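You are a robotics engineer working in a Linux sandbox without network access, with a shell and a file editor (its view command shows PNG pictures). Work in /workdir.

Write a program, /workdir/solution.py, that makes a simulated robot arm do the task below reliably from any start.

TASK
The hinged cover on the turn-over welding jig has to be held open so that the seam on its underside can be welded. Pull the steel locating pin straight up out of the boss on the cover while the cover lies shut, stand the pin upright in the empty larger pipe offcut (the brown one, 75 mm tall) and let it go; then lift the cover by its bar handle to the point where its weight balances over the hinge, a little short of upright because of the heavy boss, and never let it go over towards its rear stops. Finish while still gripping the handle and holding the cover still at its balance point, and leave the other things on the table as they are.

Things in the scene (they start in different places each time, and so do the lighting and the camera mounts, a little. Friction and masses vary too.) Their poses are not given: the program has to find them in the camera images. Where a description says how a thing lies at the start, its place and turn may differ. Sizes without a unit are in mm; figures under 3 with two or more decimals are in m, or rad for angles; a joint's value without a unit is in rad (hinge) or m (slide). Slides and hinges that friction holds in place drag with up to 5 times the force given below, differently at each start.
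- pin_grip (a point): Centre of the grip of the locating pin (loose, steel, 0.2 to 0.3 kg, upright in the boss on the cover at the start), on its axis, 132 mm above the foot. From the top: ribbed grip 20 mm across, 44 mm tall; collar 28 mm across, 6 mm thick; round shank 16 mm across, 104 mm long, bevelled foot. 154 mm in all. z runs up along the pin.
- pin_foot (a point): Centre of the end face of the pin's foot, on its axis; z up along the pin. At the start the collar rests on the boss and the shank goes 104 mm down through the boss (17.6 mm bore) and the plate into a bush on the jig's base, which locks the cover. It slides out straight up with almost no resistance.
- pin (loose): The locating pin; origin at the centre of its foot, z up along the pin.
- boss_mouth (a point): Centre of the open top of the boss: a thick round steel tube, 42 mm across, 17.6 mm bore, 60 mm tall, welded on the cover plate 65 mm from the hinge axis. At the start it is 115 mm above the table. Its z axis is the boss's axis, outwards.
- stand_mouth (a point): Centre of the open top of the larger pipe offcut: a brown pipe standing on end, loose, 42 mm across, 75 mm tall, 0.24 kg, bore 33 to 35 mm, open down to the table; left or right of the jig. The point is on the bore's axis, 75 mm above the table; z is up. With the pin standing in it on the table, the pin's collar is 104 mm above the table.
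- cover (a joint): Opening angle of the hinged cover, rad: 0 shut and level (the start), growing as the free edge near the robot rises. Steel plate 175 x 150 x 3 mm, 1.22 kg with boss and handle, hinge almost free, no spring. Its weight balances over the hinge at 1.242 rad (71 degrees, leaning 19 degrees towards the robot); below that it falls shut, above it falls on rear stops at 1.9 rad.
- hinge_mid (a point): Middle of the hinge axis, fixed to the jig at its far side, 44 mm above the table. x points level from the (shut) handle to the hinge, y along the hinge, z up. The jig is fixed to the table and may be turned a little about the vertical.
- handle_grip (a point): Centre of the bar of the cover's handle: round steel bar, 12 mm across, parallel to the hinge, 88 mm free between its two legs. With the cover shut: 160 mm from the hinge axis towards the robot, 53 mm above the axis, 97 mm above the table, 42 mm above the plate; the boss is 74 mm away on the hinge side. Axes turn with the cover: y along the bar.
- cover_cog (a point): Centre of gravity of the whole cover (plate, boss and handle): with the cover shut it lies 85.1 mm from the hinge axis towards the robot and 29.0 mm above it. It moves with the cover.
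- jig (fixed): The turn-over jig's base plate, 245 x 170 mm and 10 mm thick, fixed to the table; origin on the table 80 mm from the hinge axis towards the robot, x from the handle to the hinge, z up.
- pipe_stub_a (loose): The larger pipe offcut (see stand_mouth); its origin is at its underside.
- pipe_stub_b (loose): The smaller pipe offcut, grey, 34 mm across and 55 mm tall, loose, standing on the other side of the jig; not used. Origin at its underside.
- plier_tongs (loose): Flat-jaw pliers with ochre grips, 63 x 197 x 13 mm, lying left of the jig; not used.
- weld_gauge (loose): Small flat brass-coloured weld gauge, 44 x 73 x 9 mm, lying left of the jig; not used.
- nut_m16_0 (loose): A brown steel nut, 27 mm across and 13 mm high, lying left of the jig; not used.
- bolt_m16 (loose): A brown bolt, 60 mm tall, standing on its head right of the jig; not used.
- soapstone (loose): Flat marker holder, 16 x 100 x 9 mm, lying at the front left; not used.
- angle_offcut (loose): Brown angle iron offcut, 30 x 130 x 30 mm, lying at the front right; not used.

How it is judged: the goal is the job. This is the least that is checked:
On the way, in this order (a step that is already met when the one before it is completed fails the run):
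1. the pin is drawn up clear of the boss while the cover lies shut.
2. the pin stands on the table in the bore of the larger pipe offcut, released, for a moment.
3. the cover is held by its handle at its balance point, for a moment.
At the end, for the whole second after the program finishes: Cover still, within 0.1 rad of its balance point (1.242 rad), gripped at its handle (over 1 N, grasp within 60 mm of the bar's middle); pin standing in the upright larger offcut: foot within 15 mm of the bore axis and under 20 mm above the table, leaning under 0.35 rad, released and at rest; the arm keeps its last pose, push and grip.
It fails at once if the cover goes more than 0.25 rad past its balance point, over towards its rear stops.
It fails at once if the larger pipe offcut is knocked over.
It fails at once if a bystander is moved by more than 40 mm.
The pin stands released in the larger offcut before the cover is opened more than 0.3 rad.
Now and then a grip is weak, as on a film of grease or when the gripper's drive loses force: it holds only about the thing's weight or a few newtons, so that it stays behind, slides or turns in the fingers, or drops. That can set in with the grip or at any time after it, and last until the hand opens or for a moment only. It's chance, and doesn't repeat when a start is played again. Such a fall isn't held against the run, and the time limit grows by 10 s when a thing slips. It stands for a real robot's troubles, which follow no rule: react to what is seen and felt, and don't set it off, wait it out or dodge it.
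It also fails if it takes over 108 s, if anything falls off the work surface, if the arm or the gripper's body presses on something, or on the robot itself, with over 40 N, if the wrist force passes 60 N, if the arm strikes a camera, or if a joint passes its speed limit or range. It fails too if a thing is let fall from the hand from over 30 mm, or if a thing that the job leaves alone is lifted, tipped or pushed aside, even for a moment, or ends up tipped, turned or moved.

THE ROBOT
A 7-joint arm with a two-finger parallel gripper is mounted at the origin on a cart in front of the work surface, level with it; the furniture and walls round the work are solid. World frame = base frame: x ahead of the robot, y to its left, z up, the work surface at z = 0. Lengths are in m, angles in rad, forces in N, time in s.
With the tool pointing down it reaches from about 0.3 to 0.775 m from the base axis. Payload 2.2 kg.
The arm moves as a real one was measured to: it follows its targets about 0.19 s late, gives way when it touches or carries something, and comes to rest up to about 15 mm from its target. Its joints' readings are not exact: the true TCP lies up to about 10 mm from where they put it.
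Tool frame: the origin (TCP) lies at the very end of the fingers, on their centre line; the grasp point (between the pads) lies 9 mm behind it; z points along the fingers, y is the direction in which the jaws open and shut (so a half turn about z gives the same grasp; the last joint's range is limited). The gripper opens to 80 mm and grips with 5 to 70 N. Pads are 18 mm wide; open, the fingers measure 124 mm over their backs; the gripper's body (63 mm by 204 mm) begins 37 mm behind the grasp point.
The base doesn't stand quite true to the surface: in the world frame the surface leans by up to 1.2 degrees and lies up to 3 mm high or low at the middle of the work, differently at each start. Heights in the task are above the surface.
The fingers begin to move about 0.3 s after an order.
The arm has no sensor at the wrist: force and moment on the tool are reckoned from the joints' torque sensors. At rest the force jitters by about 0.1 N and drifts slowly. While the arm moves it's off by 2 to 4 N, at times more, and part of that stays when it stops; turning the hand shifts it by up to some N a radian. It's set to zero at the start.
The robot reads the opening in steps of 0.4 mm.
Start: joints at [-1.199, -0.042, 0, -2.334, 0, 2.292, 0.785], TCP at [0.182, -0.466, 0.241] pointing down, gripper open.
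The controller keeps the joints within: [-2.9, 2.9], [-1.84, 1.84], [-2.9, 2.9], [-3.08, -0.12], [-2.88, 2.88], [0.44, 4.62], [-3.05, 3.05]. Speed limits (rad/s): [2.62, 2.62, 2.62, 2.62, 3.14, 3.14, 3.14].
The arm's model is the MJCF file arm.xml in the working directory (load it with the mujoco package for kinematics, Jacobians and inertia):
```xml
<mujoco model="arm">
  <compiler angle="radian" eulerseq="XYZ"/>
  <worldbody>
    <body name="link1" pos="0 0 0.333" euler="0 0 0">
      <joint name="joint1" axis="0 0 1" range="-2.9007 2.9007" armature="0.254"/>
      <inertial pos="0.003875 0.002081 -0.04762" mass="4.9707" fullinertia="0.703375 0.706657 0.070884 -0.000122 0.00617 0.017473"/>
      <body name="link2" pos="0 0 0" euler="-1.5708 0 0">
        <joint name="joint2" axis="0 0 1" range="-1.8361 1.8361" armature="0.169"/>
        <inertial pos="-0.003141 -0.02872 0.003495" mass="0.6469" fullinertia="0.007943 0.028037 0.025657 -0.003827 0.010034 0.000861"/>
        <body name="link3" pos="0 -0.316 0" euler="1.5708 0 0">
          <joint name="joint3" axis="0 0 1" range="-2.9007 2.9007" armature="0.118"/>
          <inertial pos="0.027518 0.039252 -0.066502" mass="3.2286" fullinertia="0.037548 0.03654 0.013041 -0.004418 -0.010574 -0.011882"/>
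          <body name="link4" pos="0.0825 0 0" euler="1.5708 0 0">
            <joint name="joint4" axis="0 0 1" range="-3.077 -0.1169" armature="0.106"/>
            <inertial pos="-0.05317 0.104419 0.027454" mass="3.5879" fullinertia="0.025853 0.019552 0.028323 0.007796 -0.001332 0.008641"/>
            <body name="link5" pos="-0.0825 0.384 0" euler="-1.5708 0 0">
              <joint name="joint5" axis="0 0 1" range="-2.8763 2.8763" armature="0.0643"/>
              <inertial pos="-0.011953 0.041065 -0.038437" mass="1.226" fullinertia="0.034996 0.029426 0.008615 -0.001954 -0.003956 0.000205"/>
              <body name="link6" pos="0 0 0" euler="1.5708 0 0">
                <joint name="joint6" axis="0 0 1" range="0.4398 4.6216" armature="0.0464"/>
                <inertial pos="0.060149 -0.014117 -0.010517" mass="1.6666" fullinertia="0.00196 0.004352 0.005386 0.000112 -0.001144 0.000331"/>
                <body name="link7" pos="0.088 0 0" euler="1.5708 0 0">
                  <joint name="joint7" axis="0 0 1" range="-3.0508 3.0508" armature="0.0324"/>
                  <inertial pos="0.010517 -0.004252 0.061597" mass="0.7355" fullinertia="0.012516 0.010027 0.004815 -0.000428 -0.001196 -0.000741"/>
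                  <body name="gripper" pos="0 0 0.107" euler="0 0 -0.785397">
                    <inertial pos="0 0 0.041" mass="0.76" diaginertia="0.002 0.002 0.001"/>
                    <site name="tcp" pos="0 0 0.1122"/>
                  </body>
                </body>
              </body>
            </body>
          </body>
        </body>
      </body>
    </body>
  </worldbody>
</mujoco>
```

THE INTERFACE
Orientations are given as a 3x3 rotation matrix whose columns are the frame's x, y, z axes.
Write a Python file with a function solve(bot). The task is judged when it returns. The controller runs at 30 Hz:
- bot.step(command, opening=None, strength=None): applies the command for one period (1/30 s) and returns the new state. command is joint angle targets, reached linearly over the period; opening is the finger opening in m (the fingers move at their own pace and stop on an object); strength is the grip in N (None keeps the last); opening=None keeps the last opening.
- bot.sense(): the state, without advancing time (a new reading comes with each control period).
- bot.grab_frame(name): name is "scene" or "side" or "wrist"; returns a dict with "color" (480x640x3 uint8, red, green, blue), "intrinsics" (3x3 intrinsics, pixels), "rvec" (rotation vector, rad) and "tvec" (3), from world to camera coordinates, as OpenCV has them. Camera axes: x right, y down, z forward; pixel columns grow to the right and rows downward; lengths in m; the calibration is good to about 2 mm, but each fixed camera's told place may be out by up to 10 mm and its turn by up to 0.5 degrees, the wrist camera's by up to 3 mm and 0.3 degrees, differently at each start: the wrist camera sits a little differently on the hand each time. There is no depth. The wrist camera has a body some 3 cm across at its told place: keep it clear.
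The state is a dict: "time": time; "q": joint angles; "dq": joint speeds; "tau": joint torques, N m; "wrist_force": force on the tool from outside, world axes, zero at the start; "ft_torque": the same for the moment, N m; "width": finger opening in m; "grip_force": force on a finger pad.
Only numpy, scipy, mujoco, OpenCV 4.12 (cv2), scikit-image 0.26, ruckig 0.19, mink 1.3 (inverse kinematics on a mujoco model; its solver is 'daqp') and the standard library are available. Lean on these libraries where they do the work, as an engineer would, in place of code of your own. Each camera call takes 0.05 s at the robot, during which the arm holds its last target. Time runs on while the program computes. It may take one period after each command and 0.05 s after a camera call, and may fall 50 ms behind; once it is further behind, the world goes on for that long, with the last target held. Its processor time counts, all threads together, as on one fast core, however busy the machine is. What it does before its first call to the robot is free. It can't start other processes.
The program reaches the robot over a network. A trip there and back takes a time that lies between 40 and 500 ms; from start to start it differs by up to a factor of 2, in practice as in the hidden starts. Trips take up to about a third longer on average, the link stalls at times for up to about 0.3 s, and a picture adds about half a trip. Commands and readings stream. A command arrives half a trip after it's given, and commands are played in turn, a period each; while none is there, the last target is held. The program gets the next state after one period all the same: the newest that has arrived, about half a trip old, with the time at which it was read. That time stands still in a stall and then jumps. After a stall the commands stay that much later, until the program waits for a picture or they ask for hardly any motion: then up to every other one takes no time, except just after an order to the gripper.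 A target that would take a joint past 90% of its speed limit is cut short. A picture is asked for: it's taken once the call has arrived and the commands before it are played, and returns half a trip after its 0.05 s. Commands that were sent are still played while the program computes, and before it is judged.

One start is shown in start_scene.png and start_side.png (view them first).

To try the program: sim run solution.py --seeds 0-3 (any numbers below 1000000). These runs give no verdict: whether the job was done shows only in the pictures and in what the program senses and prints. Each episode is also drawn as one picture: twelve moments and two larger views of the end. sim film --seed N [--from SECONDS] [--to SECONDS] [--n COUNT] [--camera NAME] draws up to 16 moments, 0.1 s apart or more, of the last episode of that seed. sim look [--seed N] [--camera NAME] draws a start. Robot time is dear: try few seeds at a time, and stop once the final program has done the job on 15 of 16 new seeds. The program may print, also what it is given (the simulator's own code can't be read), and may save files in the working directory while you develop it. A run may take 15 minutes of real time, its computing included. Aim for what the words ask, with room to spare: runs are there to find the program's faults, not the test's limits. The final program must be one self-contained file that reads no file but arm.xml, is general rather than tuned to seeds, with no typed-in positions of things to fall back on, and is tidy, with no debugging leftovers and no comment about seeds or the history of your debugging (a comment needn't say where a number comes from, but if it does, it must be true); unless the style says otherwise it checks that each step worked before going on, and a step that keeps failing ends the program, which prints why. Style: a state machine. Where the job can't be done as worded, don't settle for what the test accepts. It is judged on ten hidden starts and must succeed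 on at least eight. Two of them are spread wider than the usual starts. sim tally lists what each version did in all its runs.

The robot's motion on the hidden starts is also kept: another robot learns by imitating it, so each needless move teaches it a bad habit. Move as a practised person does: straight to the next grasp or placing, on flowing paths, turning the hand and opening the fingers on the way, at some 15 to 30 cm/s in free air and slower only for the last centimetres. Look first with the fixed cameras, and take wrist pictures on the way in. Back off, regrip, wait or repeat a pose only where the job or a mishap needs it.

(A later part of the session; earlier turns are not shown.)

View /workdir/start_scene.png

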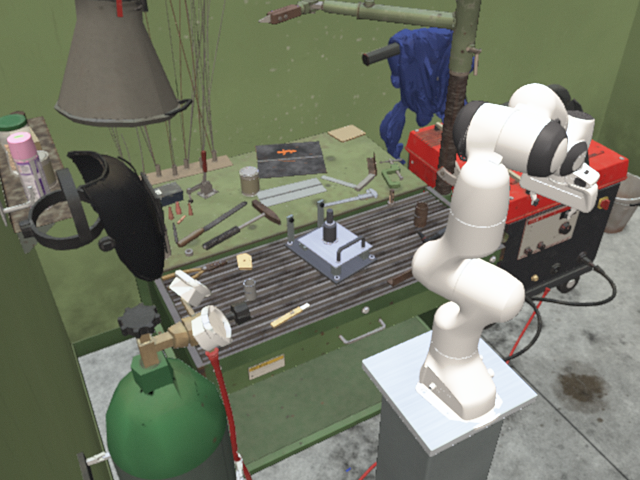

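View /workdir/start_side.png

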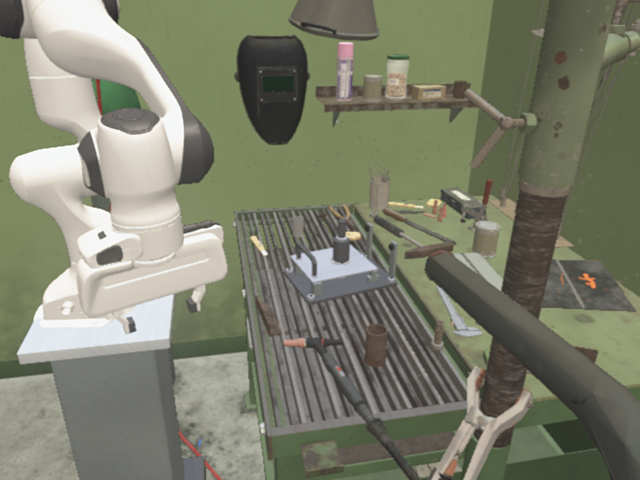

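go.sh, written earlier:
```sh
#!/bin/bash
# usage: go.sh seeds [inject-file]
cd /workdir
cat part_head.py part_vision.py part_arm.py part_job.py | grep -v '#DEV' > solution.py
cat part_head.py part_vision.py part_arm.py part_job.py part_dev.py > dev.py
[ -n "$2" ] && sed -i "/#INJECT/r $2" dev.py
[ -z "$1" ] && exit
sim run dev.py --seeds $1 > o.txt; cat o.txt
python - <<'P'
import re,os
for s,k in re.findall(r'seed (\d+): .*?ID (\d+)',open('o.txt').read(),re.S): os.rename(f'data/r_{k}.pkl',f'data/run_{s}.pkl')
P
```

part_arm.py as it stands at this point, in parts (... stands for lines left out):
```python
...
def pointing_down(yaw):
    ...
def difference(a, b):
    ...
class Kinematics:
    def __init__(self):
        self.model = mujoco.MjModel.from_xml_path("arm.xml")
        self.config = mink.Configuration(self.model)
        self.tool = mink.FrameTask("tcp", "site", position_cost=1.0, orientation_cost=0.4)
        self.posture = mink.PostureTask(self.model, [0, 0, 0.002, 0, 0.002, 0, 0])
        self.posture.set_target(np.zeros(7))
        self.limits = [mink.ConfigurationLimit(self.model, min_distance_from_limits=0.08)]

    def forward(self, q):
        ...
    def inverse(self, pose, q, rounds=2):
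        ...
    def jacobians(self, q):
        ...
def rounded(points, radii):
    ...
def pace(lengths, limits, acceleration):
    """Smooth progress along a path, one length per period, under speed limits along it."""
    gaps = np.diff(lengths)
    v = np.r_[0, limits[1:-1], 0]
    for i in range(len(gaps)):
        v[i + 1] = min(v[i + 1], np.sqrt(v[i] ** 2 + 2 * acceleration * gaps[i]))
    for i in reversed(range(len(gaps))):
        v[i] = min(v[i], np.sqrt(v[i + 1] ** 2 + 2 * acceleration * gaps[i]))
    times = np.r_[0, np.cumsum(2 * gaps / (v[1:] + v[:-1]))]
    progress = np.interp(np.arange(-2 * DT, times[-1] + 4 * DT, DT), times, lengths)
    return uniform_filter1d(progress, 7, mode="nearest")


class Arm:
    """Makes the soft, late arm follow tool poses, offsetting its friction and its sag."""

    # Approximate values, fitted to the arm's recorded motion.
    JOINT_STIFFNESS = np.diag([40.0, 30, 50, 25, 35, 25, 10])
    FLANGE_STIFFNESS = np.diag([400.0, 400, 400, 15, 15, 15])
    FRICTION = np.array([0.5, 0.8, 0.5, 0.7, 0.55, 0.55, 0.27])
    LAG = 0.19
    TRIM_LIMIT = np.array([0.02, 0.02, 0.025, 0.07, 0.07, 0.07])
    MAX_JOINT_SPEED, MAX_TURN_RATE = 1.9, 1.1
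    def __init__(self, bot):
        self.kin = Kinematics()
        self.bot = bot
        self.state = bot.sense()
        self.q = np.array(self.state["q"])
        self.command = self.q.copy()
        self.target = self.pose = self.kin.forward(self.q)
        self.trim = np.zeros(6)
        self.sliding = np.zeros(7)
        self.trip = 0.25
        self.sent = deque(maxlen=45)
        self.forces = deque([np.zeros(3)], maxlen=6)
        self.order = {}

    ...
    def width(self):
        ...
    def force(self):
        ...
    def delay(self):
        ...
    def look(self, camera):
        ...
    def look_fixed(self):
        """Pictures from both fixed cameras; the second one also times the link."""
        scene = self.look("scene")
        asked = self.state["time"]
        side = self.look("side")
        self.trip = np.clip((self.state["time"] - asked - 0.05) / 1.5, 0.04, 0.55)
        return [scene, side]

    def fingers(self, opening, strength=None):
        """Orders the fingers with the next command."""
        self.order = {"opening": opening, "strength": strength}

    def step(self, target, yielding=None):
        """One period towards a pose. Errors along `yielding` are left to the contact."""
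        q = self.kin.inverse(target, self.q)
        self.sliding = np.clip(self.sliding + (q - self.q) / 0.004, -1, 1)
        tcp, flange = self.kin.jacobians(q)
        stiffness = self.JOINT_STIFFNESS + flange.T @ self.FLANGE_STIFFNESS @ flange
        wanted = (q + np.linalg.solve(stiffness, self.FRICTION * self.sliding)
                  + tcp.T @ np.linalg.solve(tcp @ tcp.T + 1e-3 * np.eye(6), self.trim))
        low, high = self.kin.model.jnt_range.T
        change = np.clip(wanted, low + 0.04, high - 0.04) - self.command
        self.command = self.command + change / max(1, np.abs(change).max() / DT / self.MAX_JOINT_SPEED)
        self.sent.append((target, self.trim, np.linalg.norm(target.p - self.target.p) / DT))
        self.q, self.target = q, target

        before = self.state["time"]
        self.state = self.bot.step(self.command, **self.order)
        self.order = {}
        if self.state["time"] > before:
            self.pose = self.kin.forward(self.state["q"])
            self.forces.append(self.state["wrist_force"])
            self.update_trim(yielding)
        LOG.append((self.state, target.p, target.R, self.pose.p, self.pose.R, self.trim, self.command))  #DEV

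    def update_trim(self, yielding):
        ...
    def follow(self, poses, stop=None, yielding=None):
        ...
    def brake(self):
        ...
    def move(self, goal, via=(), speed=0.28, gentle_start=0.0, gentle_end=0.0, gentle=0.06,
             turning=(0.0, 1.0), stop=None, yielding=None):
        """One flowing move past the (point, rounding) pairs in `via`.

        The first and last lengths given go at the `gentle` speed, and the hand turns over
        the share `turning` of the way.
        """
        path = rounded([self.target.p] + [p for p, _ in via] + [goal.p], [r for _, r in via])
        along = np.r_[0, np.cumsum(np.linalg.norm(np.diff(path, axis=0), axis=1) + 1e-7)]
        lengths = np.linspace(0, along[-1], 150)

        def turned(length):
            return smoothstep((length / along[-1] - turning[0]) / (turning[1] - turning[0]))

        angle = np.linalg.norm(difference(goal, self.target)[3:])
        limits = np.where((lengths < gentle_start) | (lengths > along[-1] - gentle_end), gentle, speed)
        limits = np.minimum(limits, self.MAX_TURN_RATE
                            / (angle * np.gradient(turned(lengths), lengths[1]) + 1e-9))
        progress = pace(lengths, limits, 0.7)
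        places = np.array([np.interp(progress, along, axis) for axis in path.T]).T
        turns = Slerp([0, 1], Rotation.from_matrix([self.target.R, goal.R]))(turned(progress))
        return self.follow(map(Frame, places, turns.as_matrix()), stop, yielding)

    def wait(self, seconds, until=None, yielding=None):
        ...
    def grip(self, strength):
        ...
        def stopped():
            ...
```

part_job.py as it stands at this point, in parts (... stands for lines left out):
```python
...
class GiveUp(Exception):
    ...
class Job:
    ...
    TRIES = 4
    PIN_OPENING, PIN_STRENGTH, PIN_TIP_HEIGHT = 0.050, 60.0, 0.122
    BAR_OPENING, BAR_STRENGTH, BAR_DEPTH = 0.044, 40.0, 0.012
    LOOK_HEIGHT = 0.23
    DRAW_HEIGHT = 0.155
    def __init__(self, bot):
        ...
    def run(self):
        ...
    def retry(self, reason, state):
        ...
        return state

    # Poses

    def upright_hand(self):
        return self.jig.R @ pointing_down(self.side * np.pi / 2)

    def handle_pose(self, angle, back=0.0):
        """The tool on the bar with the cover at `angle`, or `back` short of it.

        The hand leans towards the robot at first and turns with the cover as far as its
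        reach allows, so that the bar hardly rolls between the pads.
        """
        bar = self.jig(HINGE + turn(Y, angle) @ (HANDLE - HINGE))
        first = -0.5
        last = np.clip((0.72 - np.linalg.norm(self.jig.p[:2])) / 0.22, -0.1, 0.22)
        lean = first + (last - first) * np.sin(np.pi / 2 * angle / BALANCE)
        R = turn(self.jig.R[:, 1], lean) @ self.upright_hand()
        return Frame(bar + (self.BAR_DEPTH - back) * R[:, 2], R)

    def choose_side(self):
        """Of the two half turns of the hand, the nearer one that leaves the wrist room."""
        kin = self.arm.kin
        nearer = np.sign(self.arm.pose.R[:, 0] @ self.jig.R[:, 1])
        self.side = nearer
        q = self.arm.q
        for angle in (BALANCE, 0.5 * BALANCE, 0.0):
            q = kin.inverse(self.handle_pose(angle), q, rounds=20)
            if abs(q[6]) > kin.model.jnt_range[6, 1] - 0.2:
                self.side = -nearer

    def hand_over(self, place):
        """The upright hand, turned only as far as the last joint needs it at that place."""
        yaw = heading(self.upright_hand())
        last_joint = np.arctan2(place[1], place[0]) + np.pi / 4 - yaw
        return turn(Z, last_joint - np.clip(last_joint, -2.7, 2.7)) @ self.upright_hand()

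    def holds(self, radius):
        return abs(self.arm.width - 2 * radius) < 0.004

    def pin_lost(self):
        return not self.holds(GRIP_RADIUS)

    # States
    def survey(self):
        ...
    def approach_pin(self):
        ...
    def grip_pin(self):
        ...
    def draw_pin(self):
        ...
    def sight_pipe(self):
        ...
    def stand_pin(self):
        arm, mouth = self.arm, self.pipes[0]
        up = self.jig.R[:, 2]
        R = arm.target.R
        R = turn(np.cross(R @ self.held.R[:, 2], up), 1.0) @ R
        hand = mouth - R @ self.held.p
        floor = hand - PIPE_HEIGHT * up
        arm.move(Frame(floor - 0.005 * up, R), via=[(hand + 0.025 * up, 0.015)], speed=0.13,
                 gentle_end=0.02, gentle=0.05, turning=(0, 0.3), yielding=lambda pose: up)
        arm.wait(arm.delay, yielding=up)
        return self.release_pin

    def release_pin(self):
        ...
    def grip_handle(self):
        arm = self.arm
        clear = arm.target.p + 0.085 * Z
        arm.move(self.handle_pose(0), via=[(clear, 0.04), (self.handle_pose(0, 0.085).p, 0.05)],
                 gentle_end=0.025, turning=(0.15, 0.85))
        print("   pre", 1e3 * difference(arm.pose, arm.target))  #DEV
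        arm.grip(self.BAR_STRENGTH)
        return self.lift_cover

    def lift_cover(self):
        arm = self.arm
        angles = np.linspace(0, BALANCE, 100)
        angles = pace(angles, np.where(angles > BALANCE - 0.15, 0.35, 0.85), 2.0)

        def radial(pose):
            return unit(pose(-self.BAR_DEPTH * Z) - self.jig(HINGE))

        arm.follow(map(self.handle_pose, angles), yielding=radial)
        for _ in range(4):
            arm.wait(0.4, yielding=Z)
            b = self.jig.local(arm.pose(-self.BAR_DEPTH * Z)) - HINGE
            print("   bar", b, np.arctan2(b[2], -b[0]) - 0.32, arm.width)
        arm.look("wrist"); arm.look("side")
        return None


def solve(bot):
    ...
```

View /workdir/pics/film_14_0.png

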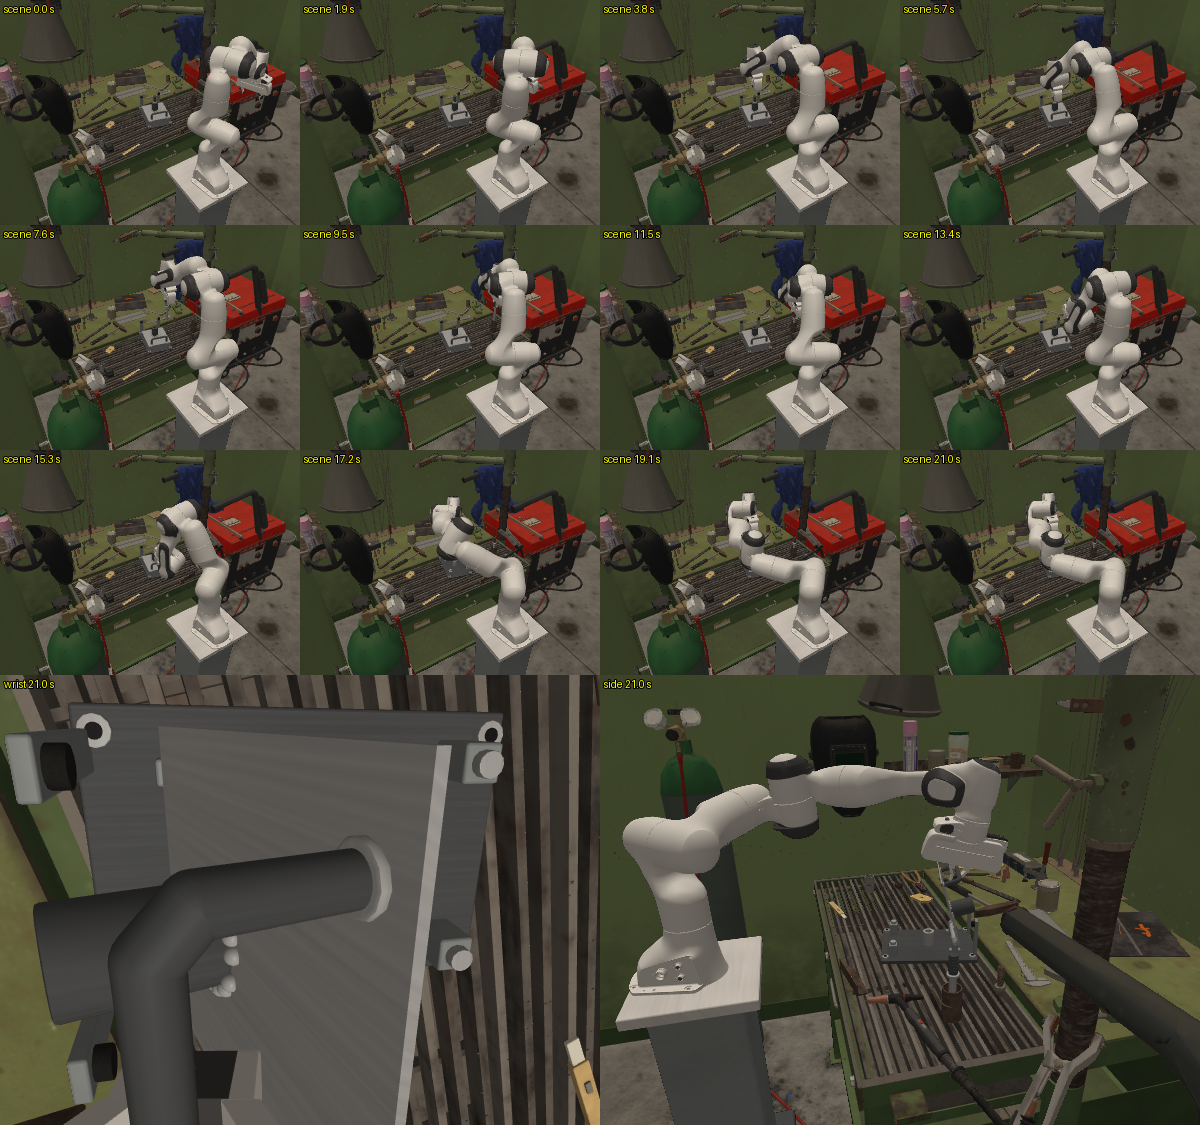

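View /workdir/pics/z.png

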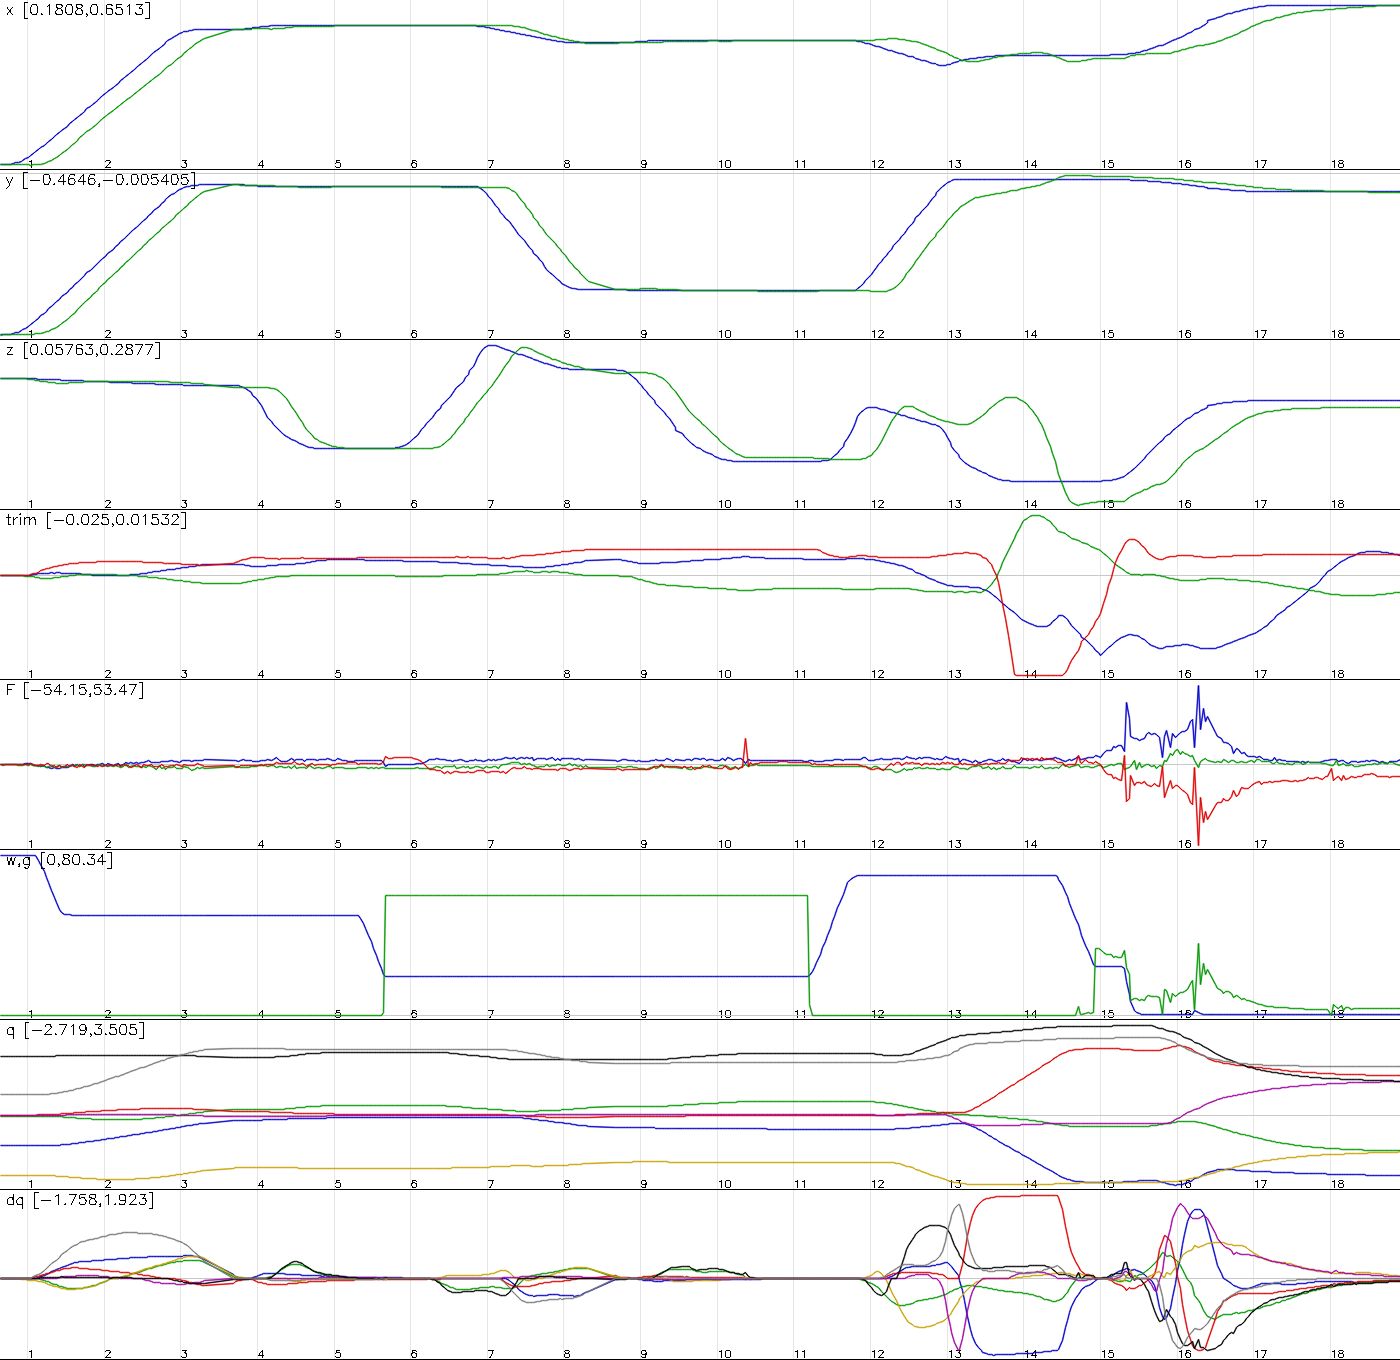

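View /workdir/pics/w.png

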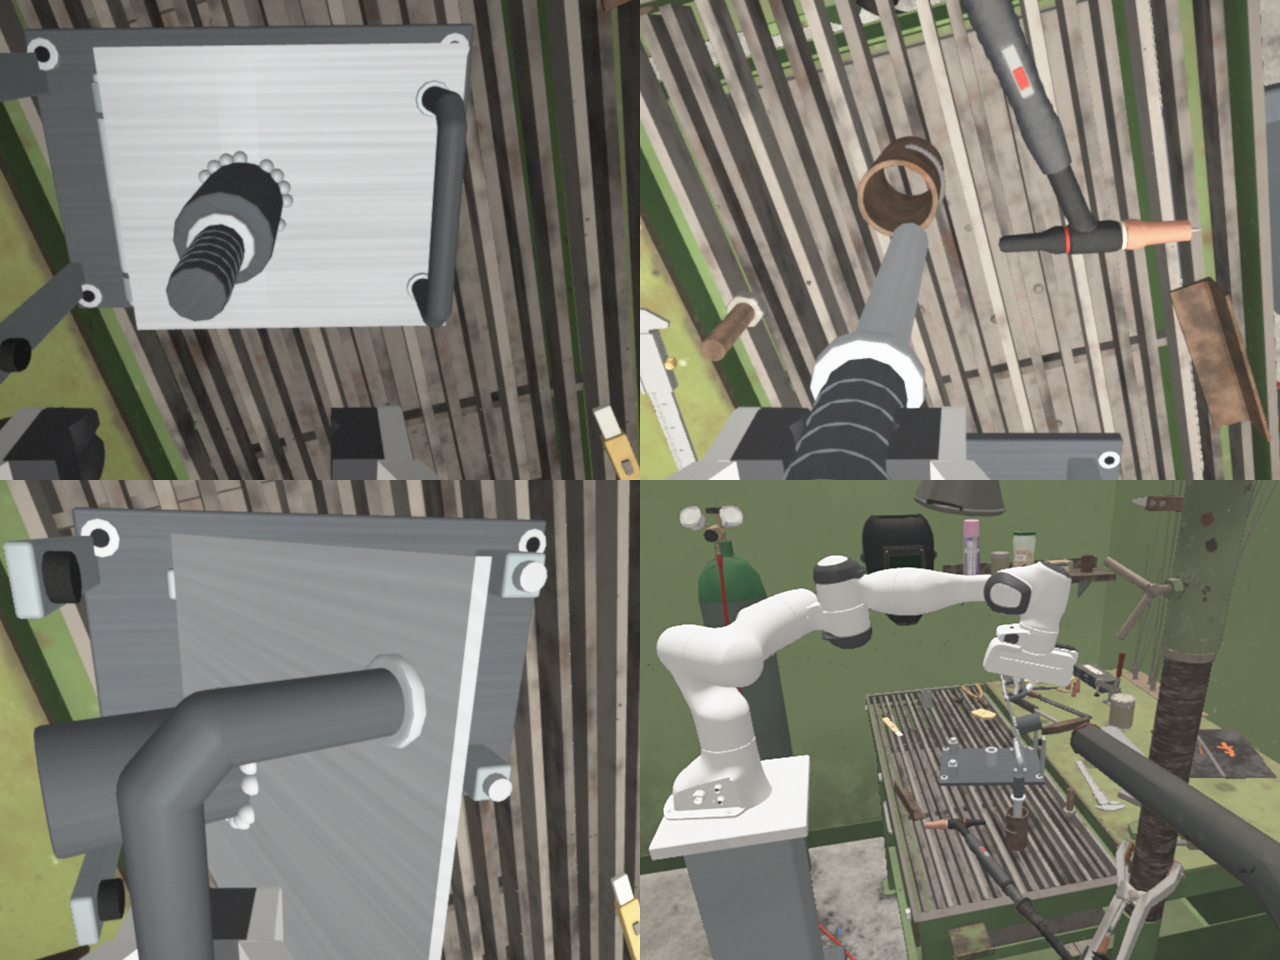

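```bash
cd /workdir; python - <<'E'
s=open('part_arm.py').read()
s=s.replace("[0, 0, 0.002, 0, 0.002, 0, 0]","[0, 0, 0.05, 0, 0.02, 0, 0]")
s=s.replace("""        wanted = (q + np.linalg.solve(stiffness, self.FRICTION * self.sliding)
                  + tcp.T @ np.linalg.solve(tcp @ tcp.T + 1e-3 * np.eye(6), self.trim))
""","""        torque = self.FRICTION * self.sliding + tcp[:3].T @ self.push
        wanted = (q + np.linalg.solve(stiffness, torque)
                  + tcp.T @ np.linalg.solve(tcp @ tcp.T + self.TRIM_DAMPING, self.trim))
""")
s=s.replace("    MAX_JOINT_SPEED,","    TRIM_DAMPING = np.diag([0.001] * 3 + [0.03] * 3)\n    MAX_JOINT_SPEED,",1)
s=s.replace("        self.sliding = np.zeros(7)\n","        self.sliding = np.zeros(7)\n        self.push = np.zeros(3)\n")
open('part_arm.py','w').write(s)
s=open('part_job.py').read()
a=s.index("    def handle_pose");b=s.index("    def holds")
s=s[:a]+'''    def handle_pose(self, angle, back=0.0):
        """The tool on the bar with the cover at `angle`, or `back` short of it.

        The hand leans towards the robot at first and turns with the cover as far as its
        reach allows, so that the bar rolls little between the pads. It leans within the
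        arm's own plane, as the stretched wrist can't lean sideways.
        """
        bar = self.jig(HINGE + turn(Y, angle) @ (HANDLE - HINGE))
        distance = np.linalg.norm(self.jig.p[:2])
        first = np.interp(distance, [0.50, 0.64], [0.0, 0.45])
        last = np.interp(distance, [0.66, 0.74], [-0.2, 0.1])
        lean = first + (last - first) * np.sin(np.pi / 2 * angle / BALANCE)
        z = np.sin(lean) * unit(bar * [1, 1, 0]) - np.cos(lean) * Z
        y = unit(np.cross(z, self.side * self.jig.R[:, 1]))
        return Frame(bar + (self.BAR_DEPTH - back) * z, np.c_[np.cross(y, z), y, z])

    def wrist_excess(self, place):
        """How far past a comfortable angle the upright hand takes the last joint there."""
        yaw = heading(self.jig.R) + self.side * np.pi / 2
        last_joint = np.arctan2(place[1], place[0]) + np.pi / 4 - yaw
        return last_joint - np.clip(last_joint, -2.78, 2.78)

    def choose_side(self):
        """Of the hand's two half turns, takes the nearer one if the wrist has room for it."""
        self.side = np.sign(self.arm.pose.R[:, 0] @ self.jig.R[:, 1])
        if self.wrist_excess(self.jig(HANDLE)) or self.wrist_excess(self.jig(HINGE)):
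            self.side = -self.side

    def hand_over(self, place):
        return turn(Z, self.wrist_excess(place)) @ self.upright_hand()

'''+s[b:]
s=s.replace("        arm.follow(map(self.handle_pose, angles), yielding=radial)\n","""        for angle in angles:
            pose = self.handle_pose(angle)
            arm.push = 6.4 * np.sin(BALANCE - angle) * smoothstep(angle / 0.05) * np.cross(self.jig.R[:, 1], radial(pose))
            arm.step(pose, radial(pose))
""").replace("gentle_end=0.02, gentle=0.05","gentle_end=0.018, gentle=0.04")
open('part_job.py','w').write(s)
E
./go.sh; cat > t7.py <<'E'
from dev import *
import dev,io,contextlib,itertools
class Fake:
    def __init__(s): s.q=np.array([-1.199,-0.042,0,-2.334,0,2.292,0.785]);s.t=0;s.Q=[s.q]*13;s.w=.08
    def sense(s): return dict(time=s.t,q=s.Q[-13],width=s.w,grip_force=60,wrist_force=np.zeros(3))
    def step(s,q,opening=None,strength=None):
        s.Q.append(J.arm.q);s.t+=DT
        if opening is not None: s.w=max(opening,.02)
        return s.sense()
for x,y,yaw,pp in itertools.product((.54,.62,.71),(-.17,.17),(-.45,0,.45),((.62,-.43),(.5,.43))):
    b=Fake();J=Job(b);J.jig=Frame([x,y,0],turn(Z,yaw)@turn(X,.02));J.pipes=[np.r_[pp,.075]];J.choose_side();J.arm.look=lambda n:None
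    LOG.clear()
    with contextlib.redirect_stdout(io.StringIO()):
        J.arm.move(Frame(J.jig([-.065,0,.23]),J.upright_hand()));J.grip_pin();J.draw_pin();J.stand_pin();J.release_pin();J.grip_handle();b.w=.012;J.arm.wait(.1);J.lift_cover()
    Q=np.array(b.Q[13:]);e=np.array([difference(J.arm.kin.forward(q),Frame(l[1],l[2])) for q,l in zip(Q,LOG)])
    print(x,y,yaw,pp,J.side,'v',abs(np.diff(Q,axis=0)).max(0).round(3)*30,'q35',abs(Q[:,[2,4,6]]).max(0).round(2),Q[:,3].min().round(2),Q[:,3].max().round(2),abs(e[:,:3]).max().round(4),abs(e[:,3:]).max().round(3))
E
python t7.py
```

```text
0.54 -0.17 -0.45 (0.62, -0.43) -1.0 v [0.63 1.05 0.03 1.59 0.21 1.08 1.38] q35 [0.   0.07 2.55] -2.85 -1.12 0.0 0.0
0.54 -0.17 -0.45 (0.5, 0.43) -1.0 v [0.69 0.87 0.03 0.9  0.36 1.08 1.38] q35 [0.01 0.14 2.94] -2.88 -1.71 0.0001 0.001
0.54 -0.17 0 (0.62, -0.43) -1.0 v [0.6  1.11 0.   1.71 0.12 1.05 0.96] q35 [0.   0.04 2.05] -2.82 -1.11 0.0 0.0
0.54 -0.17 0 (0.5, 0.43) -1.0 v [0.72 0.87 0.06 0.87 0.39 1.05 1.05] q35 [0.02 0.16 2.76] -2.88 -1.71 0.0001 0.001
0.54 -0.17 0.45 (0.62, -0.43) -1.0 v [0.6  1.17 0.   1.8  0.06 0.99 0.51] q35 [0.   0.02 1.6 ] -2.67 -1.09 0.0 0.0
0.54 -0.17 0.45 (0.5, 0.43) -1.0 v [0.69 0.84 0.03 0.84 0.36 0.99 0.96] q35 [0.01 0.18 2.6 ] -2.78 -1.71 0.0001 0.001
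0.54 0.17 -0.45 (0.62, -0.43) 1.0 v [0.66 0.93 0.03 1.32 0.39 0.99 0.96] q35 [0.01 0.2  0.96] -2.79 -1.12 0.0001 0.001
0.54 0.17 -0.45 (0.5, 0.43) 1.0 v [0.66 0.87 0.   1.26 0.06 0.99 0.48] q35 [0.   0.02 0.83] -2.79 -1.72 0.0 0.0
0.54 0.17 0 (0.62, -0.43) -1.0 v [0.78 0.96 0.03 1.41 0.39 1.05 1.05] q35 [0.01 0.19 2.77] -2.86 -1.11 0.0001 0.001
0.54 0.17 0 (0.5, 0.43) -1.0 v [0.78 0.84 0.   1.17 0.12 1.05 0.99] q35 [0.   0.03 2.86] -2.83 -1.71 0.0 0.0
0.54 0.17 0.45 (0.62, -0.43) -1.0 v [0.75 0.99 0.03 1.44 0.39 1.08 0.99] q35 [0.01 0.16 2.2 ] -2.87 -1.09 0.0001 0.001
0.54 0.17 0.45 (0.5, 0.43) -1.0 v [0.75 0.78 0.03 1.08 0.24 1.08 0.72] q35 [0.   0.07 2.6 ] -2.85 -1.71 0.0 0.0
0.62 -0.17 -0.45 (0.62, -0.43) -1.0 v [0.78 1.02 0.24 1.62 3.72 1.44 3.21] q35 [0.02 0.36 2.6 ] -2.77 -1.12 0.0019 0.011
0.62 -0.17 -0.45 (0.5, 0.43) -1.0 v [1.47 1.05 0.78 0.87 4.83 1.44 4.2 ] q35 [0.18 0.37 2.97] -2.82 -1.62 0.0067 0.031
0.62 -0.17 0 (0.62, -0.43) -1.0 v [0.57 1.14 0.12 1.83 2.34 1.44 2.13] q35 [0.02 0.23 2.08] -2.75 -1.11 0.0012 0.007
0.62 -0.17 0 (0.5, 0.43) -1.0 v [1.38 1.05 0.75 0.84 4.59 1.44 4.02] q35 [0.06 0.69 2.88] -2.82 -1.61 0.0047 0.017
0.62 -0.17 0.45 (0.62, -0.43) -1.0 v [0.57 1.26 0.12 2.07 0.81 1.59 0.84] q35 [0.02 0.1  1.64] -2.61 -1.09 0.0003 0.002
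0.62 -0.17 0.45 (0.5, 0.43) -1.0 v [0.84 0.87 0.33 0.78 2.85 1.38 2.67] q35 [0.04 0.7  2.6 ] -2.71 -1.6 0.0035 0.014
0.62 0.17 -0.45 (0.62, -0.43) 1.0 v [0.75 0.87 0.3  1.26 3.06 1.38 2.82] q35 [0.04 0.71 0.96] -2.69 -1.12 0.0032 0.013
0.62 0.17 -0.45 (0.5, 0.43) 1.0 v [0.69 0.87 0.21 1.44 1.44 1.53 1.44] q35 [0.03 0.14 0.85] -2.69 -1.63 0.0005 0.003
0.62 0.17 0 (0.62, -0.43) -1.0 v [1.44 0.99 0.66 1.32 4.86 1.44 4.11] q35 [0.04 0.72 2.72] -2.8 -1.11 0.0043 0.017
0.62 0.17 0 (0.5, 0.43) -1.0 v [0.75 0.84 0.27 1.29 3.45 1.44 2.91] q35 [0.02 0.24 2.94] -2.76 -1.62 0.0016 0.009
0.62 0.17 0.45 (0.62, -0.43) -1.0 v [1.38 0.96 0.57 1.35 4.68 1.44 4.11] q35 [0.03 0.65 2.18] -2.8 -1.09 0.0038 0.016
0.62 0.17 0.45 (0.5, 0.43) -1.0 v [1.02 0.9  0.45 1.11 4.47 1.44 3.93] q35 [0.02 0.38 2.6 ] -2.79 -1.61 0.0022 0.012
0.71 -0.17 -0.45 (0.62, -0.43) -1.0 v [0.57 0.93 0.15 1.5  1.14 1.2  1.32] q35 [0.03 0.22 2.61] -2.5 -1.12 0.0004 0.003
0.71 -0.17 -0.45 (0.5, 0.43) -1.0 v [0.99 0.75 0.39 0.78 1.77 0.99 1.92] q35 [0.1  0.31 2.97] -2.57 -1.47 0.0039 0.022
0.71 -0.17 0 (0.62, -0.43) -1.0 v [0.57 1.08 0.12 1.77 0.87 1.44 1.02] q35 [0.03 0.16 2.12] -2.48 -1.11 0.0003 0.002
0.71 -0.17 0 (0.5, 0.43) -1.0 v [0.66 0.75 0.21 0.78 1.89 0.99 2.07] q35 [0.05 0.53 2.77] -2.58 -1.46 0.0016 0.009
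0.71 -0.17 0.45 (0.62, -0.43) -1.0 v [0.57 1.23 0.06 2.04 0.45 1.77 0.66] q35 [0.01 0.09 1.67] -2.35 -1.09 0.0001 0.001
0.71 -0.17 0.45 (0.5, 0.43) -1.0 v [0.63 0.75 0.18 0.75 1.47 0.93 1.71] q35 [0.06 0.52 2.6 ] -2.52 -1.44 0.0012 0.007
0.71 0.17 -0.45 (0.62, -0.43) 1.0 v [0.66 0.78 0.18 1.11 1.38 0.93 1.65] q35 [0.06 0.49 0.96] -2.6 -1.12 0.0009 0.007
0.71 0.17 -0.45 (0.5, 0.43) 1.0 v [0.66 0.63 0.09 1.08 0.51 1.44 0.78] q35 [0.02 0.11 0.87] -2.6 -1.48 0.0001 0.001
0.71 0.17 0 (0.62, -0.43) -1.0 v [0.66 0.84 0.21 1.17 1.74 0.99 1.98] q35 [0.05 0.52 2.63] -2.58 -1.11 0.0013 0.008
0.71 0.17 0 (0.5, 0.43) -1.0 v [0.66 0.69 0.15 1.05 0.9  1.26 0.96] q35 [0.03 0.15 2.83] -2.58 -1.47 0.0004 0.003
0.71 0.17 0.45 (0.62, -0.43) -1.0 v [0.66 0.84 0.21 1.17 1.62 0.99 1.86] q35 [0.05 0.44 2.14] -2.56 -1.09 0.0009 0.007
0.71 0.17 0.45 (0.5, 0.43) -1.0 v [0.66 0.69 0.18 0.9  1.26 1.05 1.44] q35 [0.04 0.25 2.6 ] -2.56 -1.46 0.0005 0.004
```

```bash
cd /workdir; python - <<'E'
s=open('part_arm.py').read()
s=s.replace("[0, 0, 0.05, 0, 0.02, 0, 0]","[0, 0, 0.15, 0, 0.09, 0, 0]").replace("position_cost=1.0","position_cost=4.0")
s=s.replace("""        turns = Slerp([0, 1], Rotation.from_matrix([self.target.R, goal.R]))(turned(progress))
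""","""        ends = bearings(places[[0, -1]]).inv() * Rotation.from_matrix([self.target.R, goal.R])
        turns = bearings(places) * Slerp([0, 1], ends)(turned(progress))
""") if 0 else s
open('part_arm.py','w').write(s)
s=open('part_job.py').read()
s=s.replace("[0.50, 0.64], [0.0, 0.45]","[0.52, 0.68], [0.0, 0.40]")
open('part_job.py','w').write(s)
E
./go.sh; python t7.py | sed -n '8,32p'
```

```text
0.54 0.17 -0.45 (0.5, 0.43) 1.0 v [0.66 0.84 0.   1.17 0.03 0.84 0.48] q35 [0.   0.02 0.83] -2.79 -1.72 0.0 0.002
0.54 0.17 0 (0.62, -0.43) -1.0 v [0.78 0.96 0.03 1.38 0.12 0.87 0.99] q35 [0.01 0.08 2.77] -2.77 -1.11 0.0 0.007
0.54 0.17 0 (0.5, 0.43) -1.0 v [0.78 0.81 0.   1.11 0.06 0.87 0.99] q35 [0.   0.03 2.84] -2.77 -1.71 0.0 0.003
0.54 0.17 0.45 (0.62, -0.43) -1.0 v [0.75 0.99 0.03 1.41 0.12 0.9  0.78] q35 [0.   0.06 2.2 ] -2.79 -1.09 0.0 0.006
0.54 0.17 0.45 (0.5, 0.43) -1.0 v [0.75 0.78 0.   1.02 0.09 0.9  0.69] q35 [0.01 0.03 2.6 ] -2.78 -1.71 0.0 0.003
0.62 -0.17 -0.45 (0.62, -0.43) -1.0 v [0.6  0.99 0.03 1.56 0.27 1.17 1.26] q35 [0.01 0.09 2.59] -2.68 -1.12 0.0001 0.011
0.62 -0.17 -0.45 (0.5, 0.43) -1.0 v [0.63 0.81 0.06 0.81 0.36 1.17 1.26] q35 [0.01 0.14 2.93] -2.73 -1.62 0.0001 0.024
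0.62 -0.17 0 (0.62, -0.43) -1.0 v [0.57 1.11 0.03 1.74 0.21 1.17 0.87] q35 [0.01 0.06 2.08] -2.66 -1.11 0.0 0.007
0.62 -0.17 0 (0.5, 0.43) -1.0 v [0.66 0.81 0.06 0.78 0.39 1.17 0.9 ] q35 [0.02 0.18 2.77] -2.74 -1.61 0.0002 0.029
0.62 -0.17 0.45 (0.62, -0.43) -1.0 v [0.57 1.2  0.03 1.92 0.12 1.29 0.54] q35 [0.01 0.03 1.64] -2.51 -1.09 0.0 0.003
0.62 -0.17 0.45 (0.5, 0.43) -1.0 v [0.66 0.78 0.03 0.75 0.36 1.14 0.84] q35 [0.01 0.2  2.6 ] -2.66 -1.6 0.0002 0.03
0.62 0.17 -0.45 (0.62, -0.43) 1.0 v [0.69 0.87 0.03 1.23 0.36 1.14 0.87] q35 [0.01 0.21 0.96] -2.69 -1.12 0.0002 0.03
0.62 0.17 -0.45 (0.5, 0.43) 1.0 v [0.69 0.81 0.03 1.26 0.15 1.14 0.54] q35 [0.   0.04 0.85] -2.69 -1.63 0.0 0.004
0.62 0.17 0 (0.62, -0.43) -1.0 v [0.72 0.9  0.06 1.29 0.39 1.17 0.93] q35 [0.01 0.2  2.7 ] -2.71 -1.11 0.0002 0.03
0.62 0.17 0 (0.5, 0.43) -1.0 v [0.72 0.78 0.03 1.14 0.18 1.17 0.9 ] q35 [0.01 0.05 2.81] -2.67 -1.62 0.0 0.007
0.62 0.17 0.45 (0.62, -0.43) -1.0 v [0.69 0.93 0.03 1.32 0.39 1.17 0.9 ] q35 [0.01 0.17 2.17] -2.7 -1.09 0.0001 0.025
0.62 0.17 0.45 (0.5, 0.43) -1.0 v [0.69 0.69 0.03 0.99 0.3  1.17 0.75] q35 [0.01 0.09 2.6 ] -2.69 -1.61 0.0001 0.012
0.71 -0.17 -0.45 (0.62, -0.43) -1.0 v [0.57 0.93 0.06 1.47 0.36 1.11 1.11] q35 [0.02 0.1  2.61] -2.47 -1.12 0.0001 0.016
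0.71 -0.17 -0.45 (0.5, 0.43) -1.0 v [0.57 0.72 0.06 0.75 0.39 0.9  1.11] q35 [0.02 0.16 2.91] -2.55 -1.47 0.0002 0.033
0.71 -0.17 0 (0.62, -0.43) -1.0 v [0.57 1.05 0.06 1.71 0.3  1.32 0.81] q35 [0.02 0.08 2.12] -2.45 -1.11 0.0001 0.011
0.71 -0.17 0 (0.5, 0.43) -1.0 v [0.57 0.72 0.06 0.75 0.42 0.9  0.81] q35 [0.02 0.21 2.77] -2.57 -1.46 0.0003 0.042
0.71 -0.17 0.45 (0.62, -0.43) -1.0 v [0.57 1.2  0.06 1.98 0.21 1.62 0.54] q35 [0.01 0.05 1.67] -2.35 -1.09 0.0 0.005
0.71 -0.17 0.45 (0.5, 0.43) -1.0 v [0.57 0.72 0.09 0.75 0.39 0.87 0.81] q35 [0.03 0.23 2.6 ] -2.5 -1.44 0.0003 0.042
0.71 0.17 -0.45 (0.62, -0.43) 1.0 v [0.66 0.78 0.09 1.08 0.42 0.87 0.84] q35 [0.04 0.24 0.96] -2.6 -1.12 0.0003 0.039
0.71 0.17 -0.45 (0.5, 0.43) 1.0 v [0.66 0.63 0.03 1.02 0.24 1.29 0.66] q35 [0.01 0.05 0.87] -2.6 -1.48 0.0 0.007
```

```bash
cd /workdir; python - <<'E'
s=open('part_arm.py').read()
s=s.replace("self.sent.append((target, self.trim, np.linalg.norm(target.p - self.target.p) / DT))","speed = np.linalg.norm(target.p - self.target.p) / DT\n        self.sent.append((self.kin.forward(q), self.trim, speed))")
s=s.replace('''    def fingers(self, opening, strength=None):
        """Orders the fingers with the next command."""
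        self.order = {"opening": opening, "strength": strength}
''','''    def fingers(self, opening, strength=None, after=0.0):
        """Orders the fingers with the next command, or that much later."""
        self.orders = deque([{}] * int(after / DT) + [{"opening": opening, "strength": strength}])
''')
s=s.replace("""        self.state = self.bot.step(self.command, **self.order)
        self.order = {}
""","""        self.state = self.bot.step(self.command, **(self.orders.popleft() if self.orders else {}))
""").replace("self.order = {}","self.orders = deque()")
open('part_arm.py','w').write(s)
s=open('part_job.py').read()
s=s.replace("        clear = arm.target.p + 0.085 * Z\n","        clear = arm.target.p + 0.085 * Z\n        arm.fingers(self.BAR_OPENING, after=0.7)\n")
open('part_job.py','w').write(s)
E
./go.sh 0-3 | grep -v 'pipe \['
```

```text
seed 0: ran (20.7 s)
  peaks (forces smoothed over 0.04 s; joint_speed as a share of its limit): {'wrist_N': 11.78, 'joint_speed': 0.39}
  printed:
    0.00 survey w=0.0803 g=0.0 err [0. 0. 0. 0. 0. 0.]
       jig [ 0.6428 -0.0496  0.    ] -0.25 0.82799584 -1.0 0.17780000000000004
    0.55 approach_pin w=0.0803 g=0.0 err [-0.0004 -0.0021  0.0002  0.      0.      0.    ]
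       jig [ 0.6544 -0.0558  0.0071] [-0.004  -0.0064 -0.2405] 0.7023809523809523
    3.58 grip_pin w=0.0499 g=0.0 err [-0.5187  2.3377 -3.1946  1.62    0.5023 -4.4823]
    5.67 draw_pin w=0.0191 g=60.0 err [ 0.3037 -0.9528  0.1185 -2.0081  1.6244  0.2888]
    8.25 sight_pipe w=0.0191 g=60.0 err [-2.3004 24.493  -0.1817 -4.383   6.1162 -1.1952]
       rim 0.92554593 0.625
       mouth [ 0.5469 -0.3388  0.0795] 0.625 [-0.0011 -0.0001  0.1221]
    8.57 stand_pin w=0.0191 g=60.0 err [-2.4188 -1.6956 -5.3676 -3.8547  1.4804  0.1685]
    10.62 release_pin w=0.0191 g=60.0 err [ 0.8314 -0.314   8.4712 -1.4434 -5.2093  3.3518]
    11.27 grip_handle w=0.0265 g=0.0 err [ 0.668  -0.2173  7.3015 -0.9091 -4.361   3.345 ]
       pre [-12.7259  -0.9325  14.276    4.397    5.2064  -9.2679]
    14.76 lift_cover w=0.0113 g=40.0 err [-2.3796 -0.0992  1.0074  2.426   2.694  -2.5333]
       bar [-0.0087 -0.0065  0.172 ] 1.2005402747669365 0.01131
       bar [-0.0069 -0.0064  0.1721] 1.2104543610404974 0.01131
       bar [-0.0032 -0.0064  0.1724] 1.2322482557482475 0.01131
       bar [-0.001  -0.0063  0.1724] 1.2450189126199154 0.01131
    END 19.3167 ID 94975891
seed 1: ran (20.22 s)
  peaks (forces smoothed over 0.04 s; joint_speed as a share of its limit): {'wrist_N': 11.21, 'joint_speed': 0.41}
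  printed:
    0.00 survey w=0.0803 g=0.0 err [0. 0. 0. 0. 0. 0.]
       jig [0.6518 0.0694 0.    ] 0.19999999999999996 0.7824937 -1.0 0.18333333333333335
    0.56 approach_pin w=0.0803 g=0.0 err [ 0.0012 -0.0035  0.004  -0.0118 -0.0051 -0.0022]
       jig [0.6526 0.0635 0.0026] [-0.0123  0.0094  0.2253] 0.7678571428571429
    3.85 grip_pin w=0.0499 g=0.0 err [-1.137   1.4097 -3.4321  1.6947  1.6253 -1.8495]
    5.98 draw_pin w=0.0191 g=60.0 err [-1.3869 -1.5547 -0.0754 -2.6798  3.3704  0.4952]
    8.15 sight_pipe w=0.0191 g=60.0 err [  5.1755 -21.4106   1.2769  -6.0804  -2.6726  10.3374]
       rim 0.9054806 0.6875
       mouth [0.5453 0.2264 0.0778] 0.6875 [-0.0014 -0.0005  0.1219]
    8.47 stand_pin w=0.0191 g=60.0 err [-1.1079  1.6164 -4.2471 -6.8714 -1.9149  6.5891]
    10.57 release_pin w=0.0191 g=60.0 err [ 1.4134 -1.1988  5.9604  1.4353 -6.2561 -0.6141]
    11.22 grip_handle w=0.0281 g=0.0 err [ 1.0531 -1.3446  4.8523  0.7236 -4.5244 -0.6111]
       pre [-11.7443   5.9025  13.667    5.3475  15.8263  -0.2987]
    14.25 lift_cover w=0.0113 g=40.0 err [-3.6459  1.7897  0.1486  3.2434  9.1946 -0.624 ]
       bar [-0.007  -0.0036  0.1723] 1.2103541479949362 0.01131
       bar [-0.0054 -0.0036  0.1723] 1.2192677240984844 0.01131
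       bar [-0.0037 -0.0036  0.1724] 1.2295201174132353 0.01131
       bar [-0.0019 -0.0035  0.1724] 1.239553137979605 0.01131
    END 18.8333 ID 103683731
seed 2: ran (22.12 s)
  peaks (forces smoothed over 0.04 s; joint_speed as a share of its limit): {'wrist_N': 14.62, 'joint_speed': 0.45}
  printed:
    0.00 survey w=0.0803 g=0.0 err [0. 0. 0. 0. 0. 0.]
       jig [ 0.6278 -0.0254  0.    ] -0.2 0.8011073 -1.0 0.25000000000000006
    0.71 approach_pin w=0.0803 g=0.0 err [-0.0038 -0.001   0.0002  0.      0.      0.    ]
       jig [ 0.6376 -0.0484  0.0019] [-0.002  -0.0009 -0.2054] 0.8154761904761905
    3.88 grip_pin w=0.0499 g=0.0 err [-0.99    1.3362 -3.147   1.1765  0.7084 -3.6721]
    6.11 draw_pin w=0.0191 g=60.0 err [-0.3148 -2.0164  0.2552 -0.6301  1.4727 -2.2384]
    8.75 sight_pipe w=0.0191 g=60.0 err [-12.5514  52.3509   2.3573  -5.421   -4.383    2.7667]
       rim 1.0107679 0.6625
       mouth [ 0.6099 -0.3757  0.0729] 0.6625 [-0.0022 -0.0002  0.1222]
    9.21 stand_pin w=0.0195 g=20.3 err [-0.7831  2.4363 -6.0256 -3.4581 -0.6252  2.9866]
    11.42 release_pin w=0.0191 g=60.0 err [ 0.718   0.5995  9.8224 -2.6079 -4.1818  0.9364]
    12.11 grip_handle w=0.0273 g=0.0 err [ 0.3907  0.5696  7.9907 -1.8976 -3.0627  0.6577]
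       pre [-13.9543  -3.6262  17.8182   0.7487   8.098   -4.2546]
    15.90 lift_cover w=0.0113 g=40.0 err [-3.0429 -2.7446  2.209   0.4724  3.8565 -1.5399]
       bar [-0.0102 -0.0088  0.175 ] 1.1924040401334421 0.01131
       bar [-0.0044 -0.0088  0.1755] 1.2258114331447338 0.01131
       bar [-0.0022 -0.0087  0.1755] 1.2381262714269754 0.01131
       bar [-0.0012 -0.0086  0.1755] 1.2440416905068696 0.01131
    END 20.7 ID 98888696
seed 3: ran (20.12 s)
  peaks (forces smoothed over 0.04 s; joint_speed as a share of its limit): {'wrist_N': 12.51, 'joint_speed': 0.47}
  printed:
    0.00 survey w=0.0803 g=0.0 err [0. 0. 0. 0. 0. 0.]
       jig [ 0.6214 -0.0916 -0.    ] 0.04999999999999998 0.79649377 -1.0 0.20000000000000004
    0.58 approach_pin w=0.0803 g=0.0 err [-0.0011 -0.0016  0.0007  0.      0.      0.    ]
       jig [ 0.6197 -0.0979  0.0027] [-0.0091 -0.0165  0.0435] 0.75
    3.44 grip_pin w=0.0499 g=0.0 err [-0.4576  1.8162 -2.9806  1.0651 -0.2333 -2.2103]
    5.58 draw_pin w=0.0191 g=60.0 err [-0.0922 -0.856   0.0612 -1.1814  0.8066  1.1338]
    7.74 sight_pipe w=0.0191 g=60.0 err [-14.5547  35.809    1.8526  -8.0617  -3.3253  -4.3438]
       rim 1.0333114 0.6875
       mouth [ 0.5801 -0.2965  0.0749] 0.6875 [-0.001  -0.0001  0.1221]
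    8.17 stand_pin w=0.0191 g=60.0 err [-1.1544 -0.5904 -6.2904 -3.1932 -1.3722 -2.8327]
    10.30 release_pin w=0.0191 g=60.0 err [-0.48    0.3708  6.7645 -2.6308 -4.8845  1.1163]
    10.97 grip_handle w=0.0304 g=0.0 err [-0.9686  0.6159  4.6431 -1.4327 -2.5477  1.1153]
       pre [-7.385  -0.6298 15.2779  4.404   8.8376 -3.6898]
    14.12 lift_cover w=0.0113 g=40.0 err [-1.2216 -1.979   0.6177  2.1534  3.8403 -2.005 ]
       bar [-0.0084 -0.0081  0.1743] 1.2025138799712238 0.01131
       bar [-0.0069 -0.0081  0.1743] 1.2114808366927807 0.01131
       bar [-0.0044 -0.008   0.1744] 1.2256451266569848 0.01131
       bar [-0.0028 -0.008   0.1744] 1.2345269304093003 0.01131
    END 18.725 ID 98399748
seed 0 drawn, picture: /workdir/pics/film_18_0.png
seed 1 drawn, picture: /workdir/pics/film_18_1.png
seed 2 drawn, picture: /workdir/pics/film_18_2.png
seed 3 drawn, picture: /workdir/pics/film_18_3.png
4 run
```

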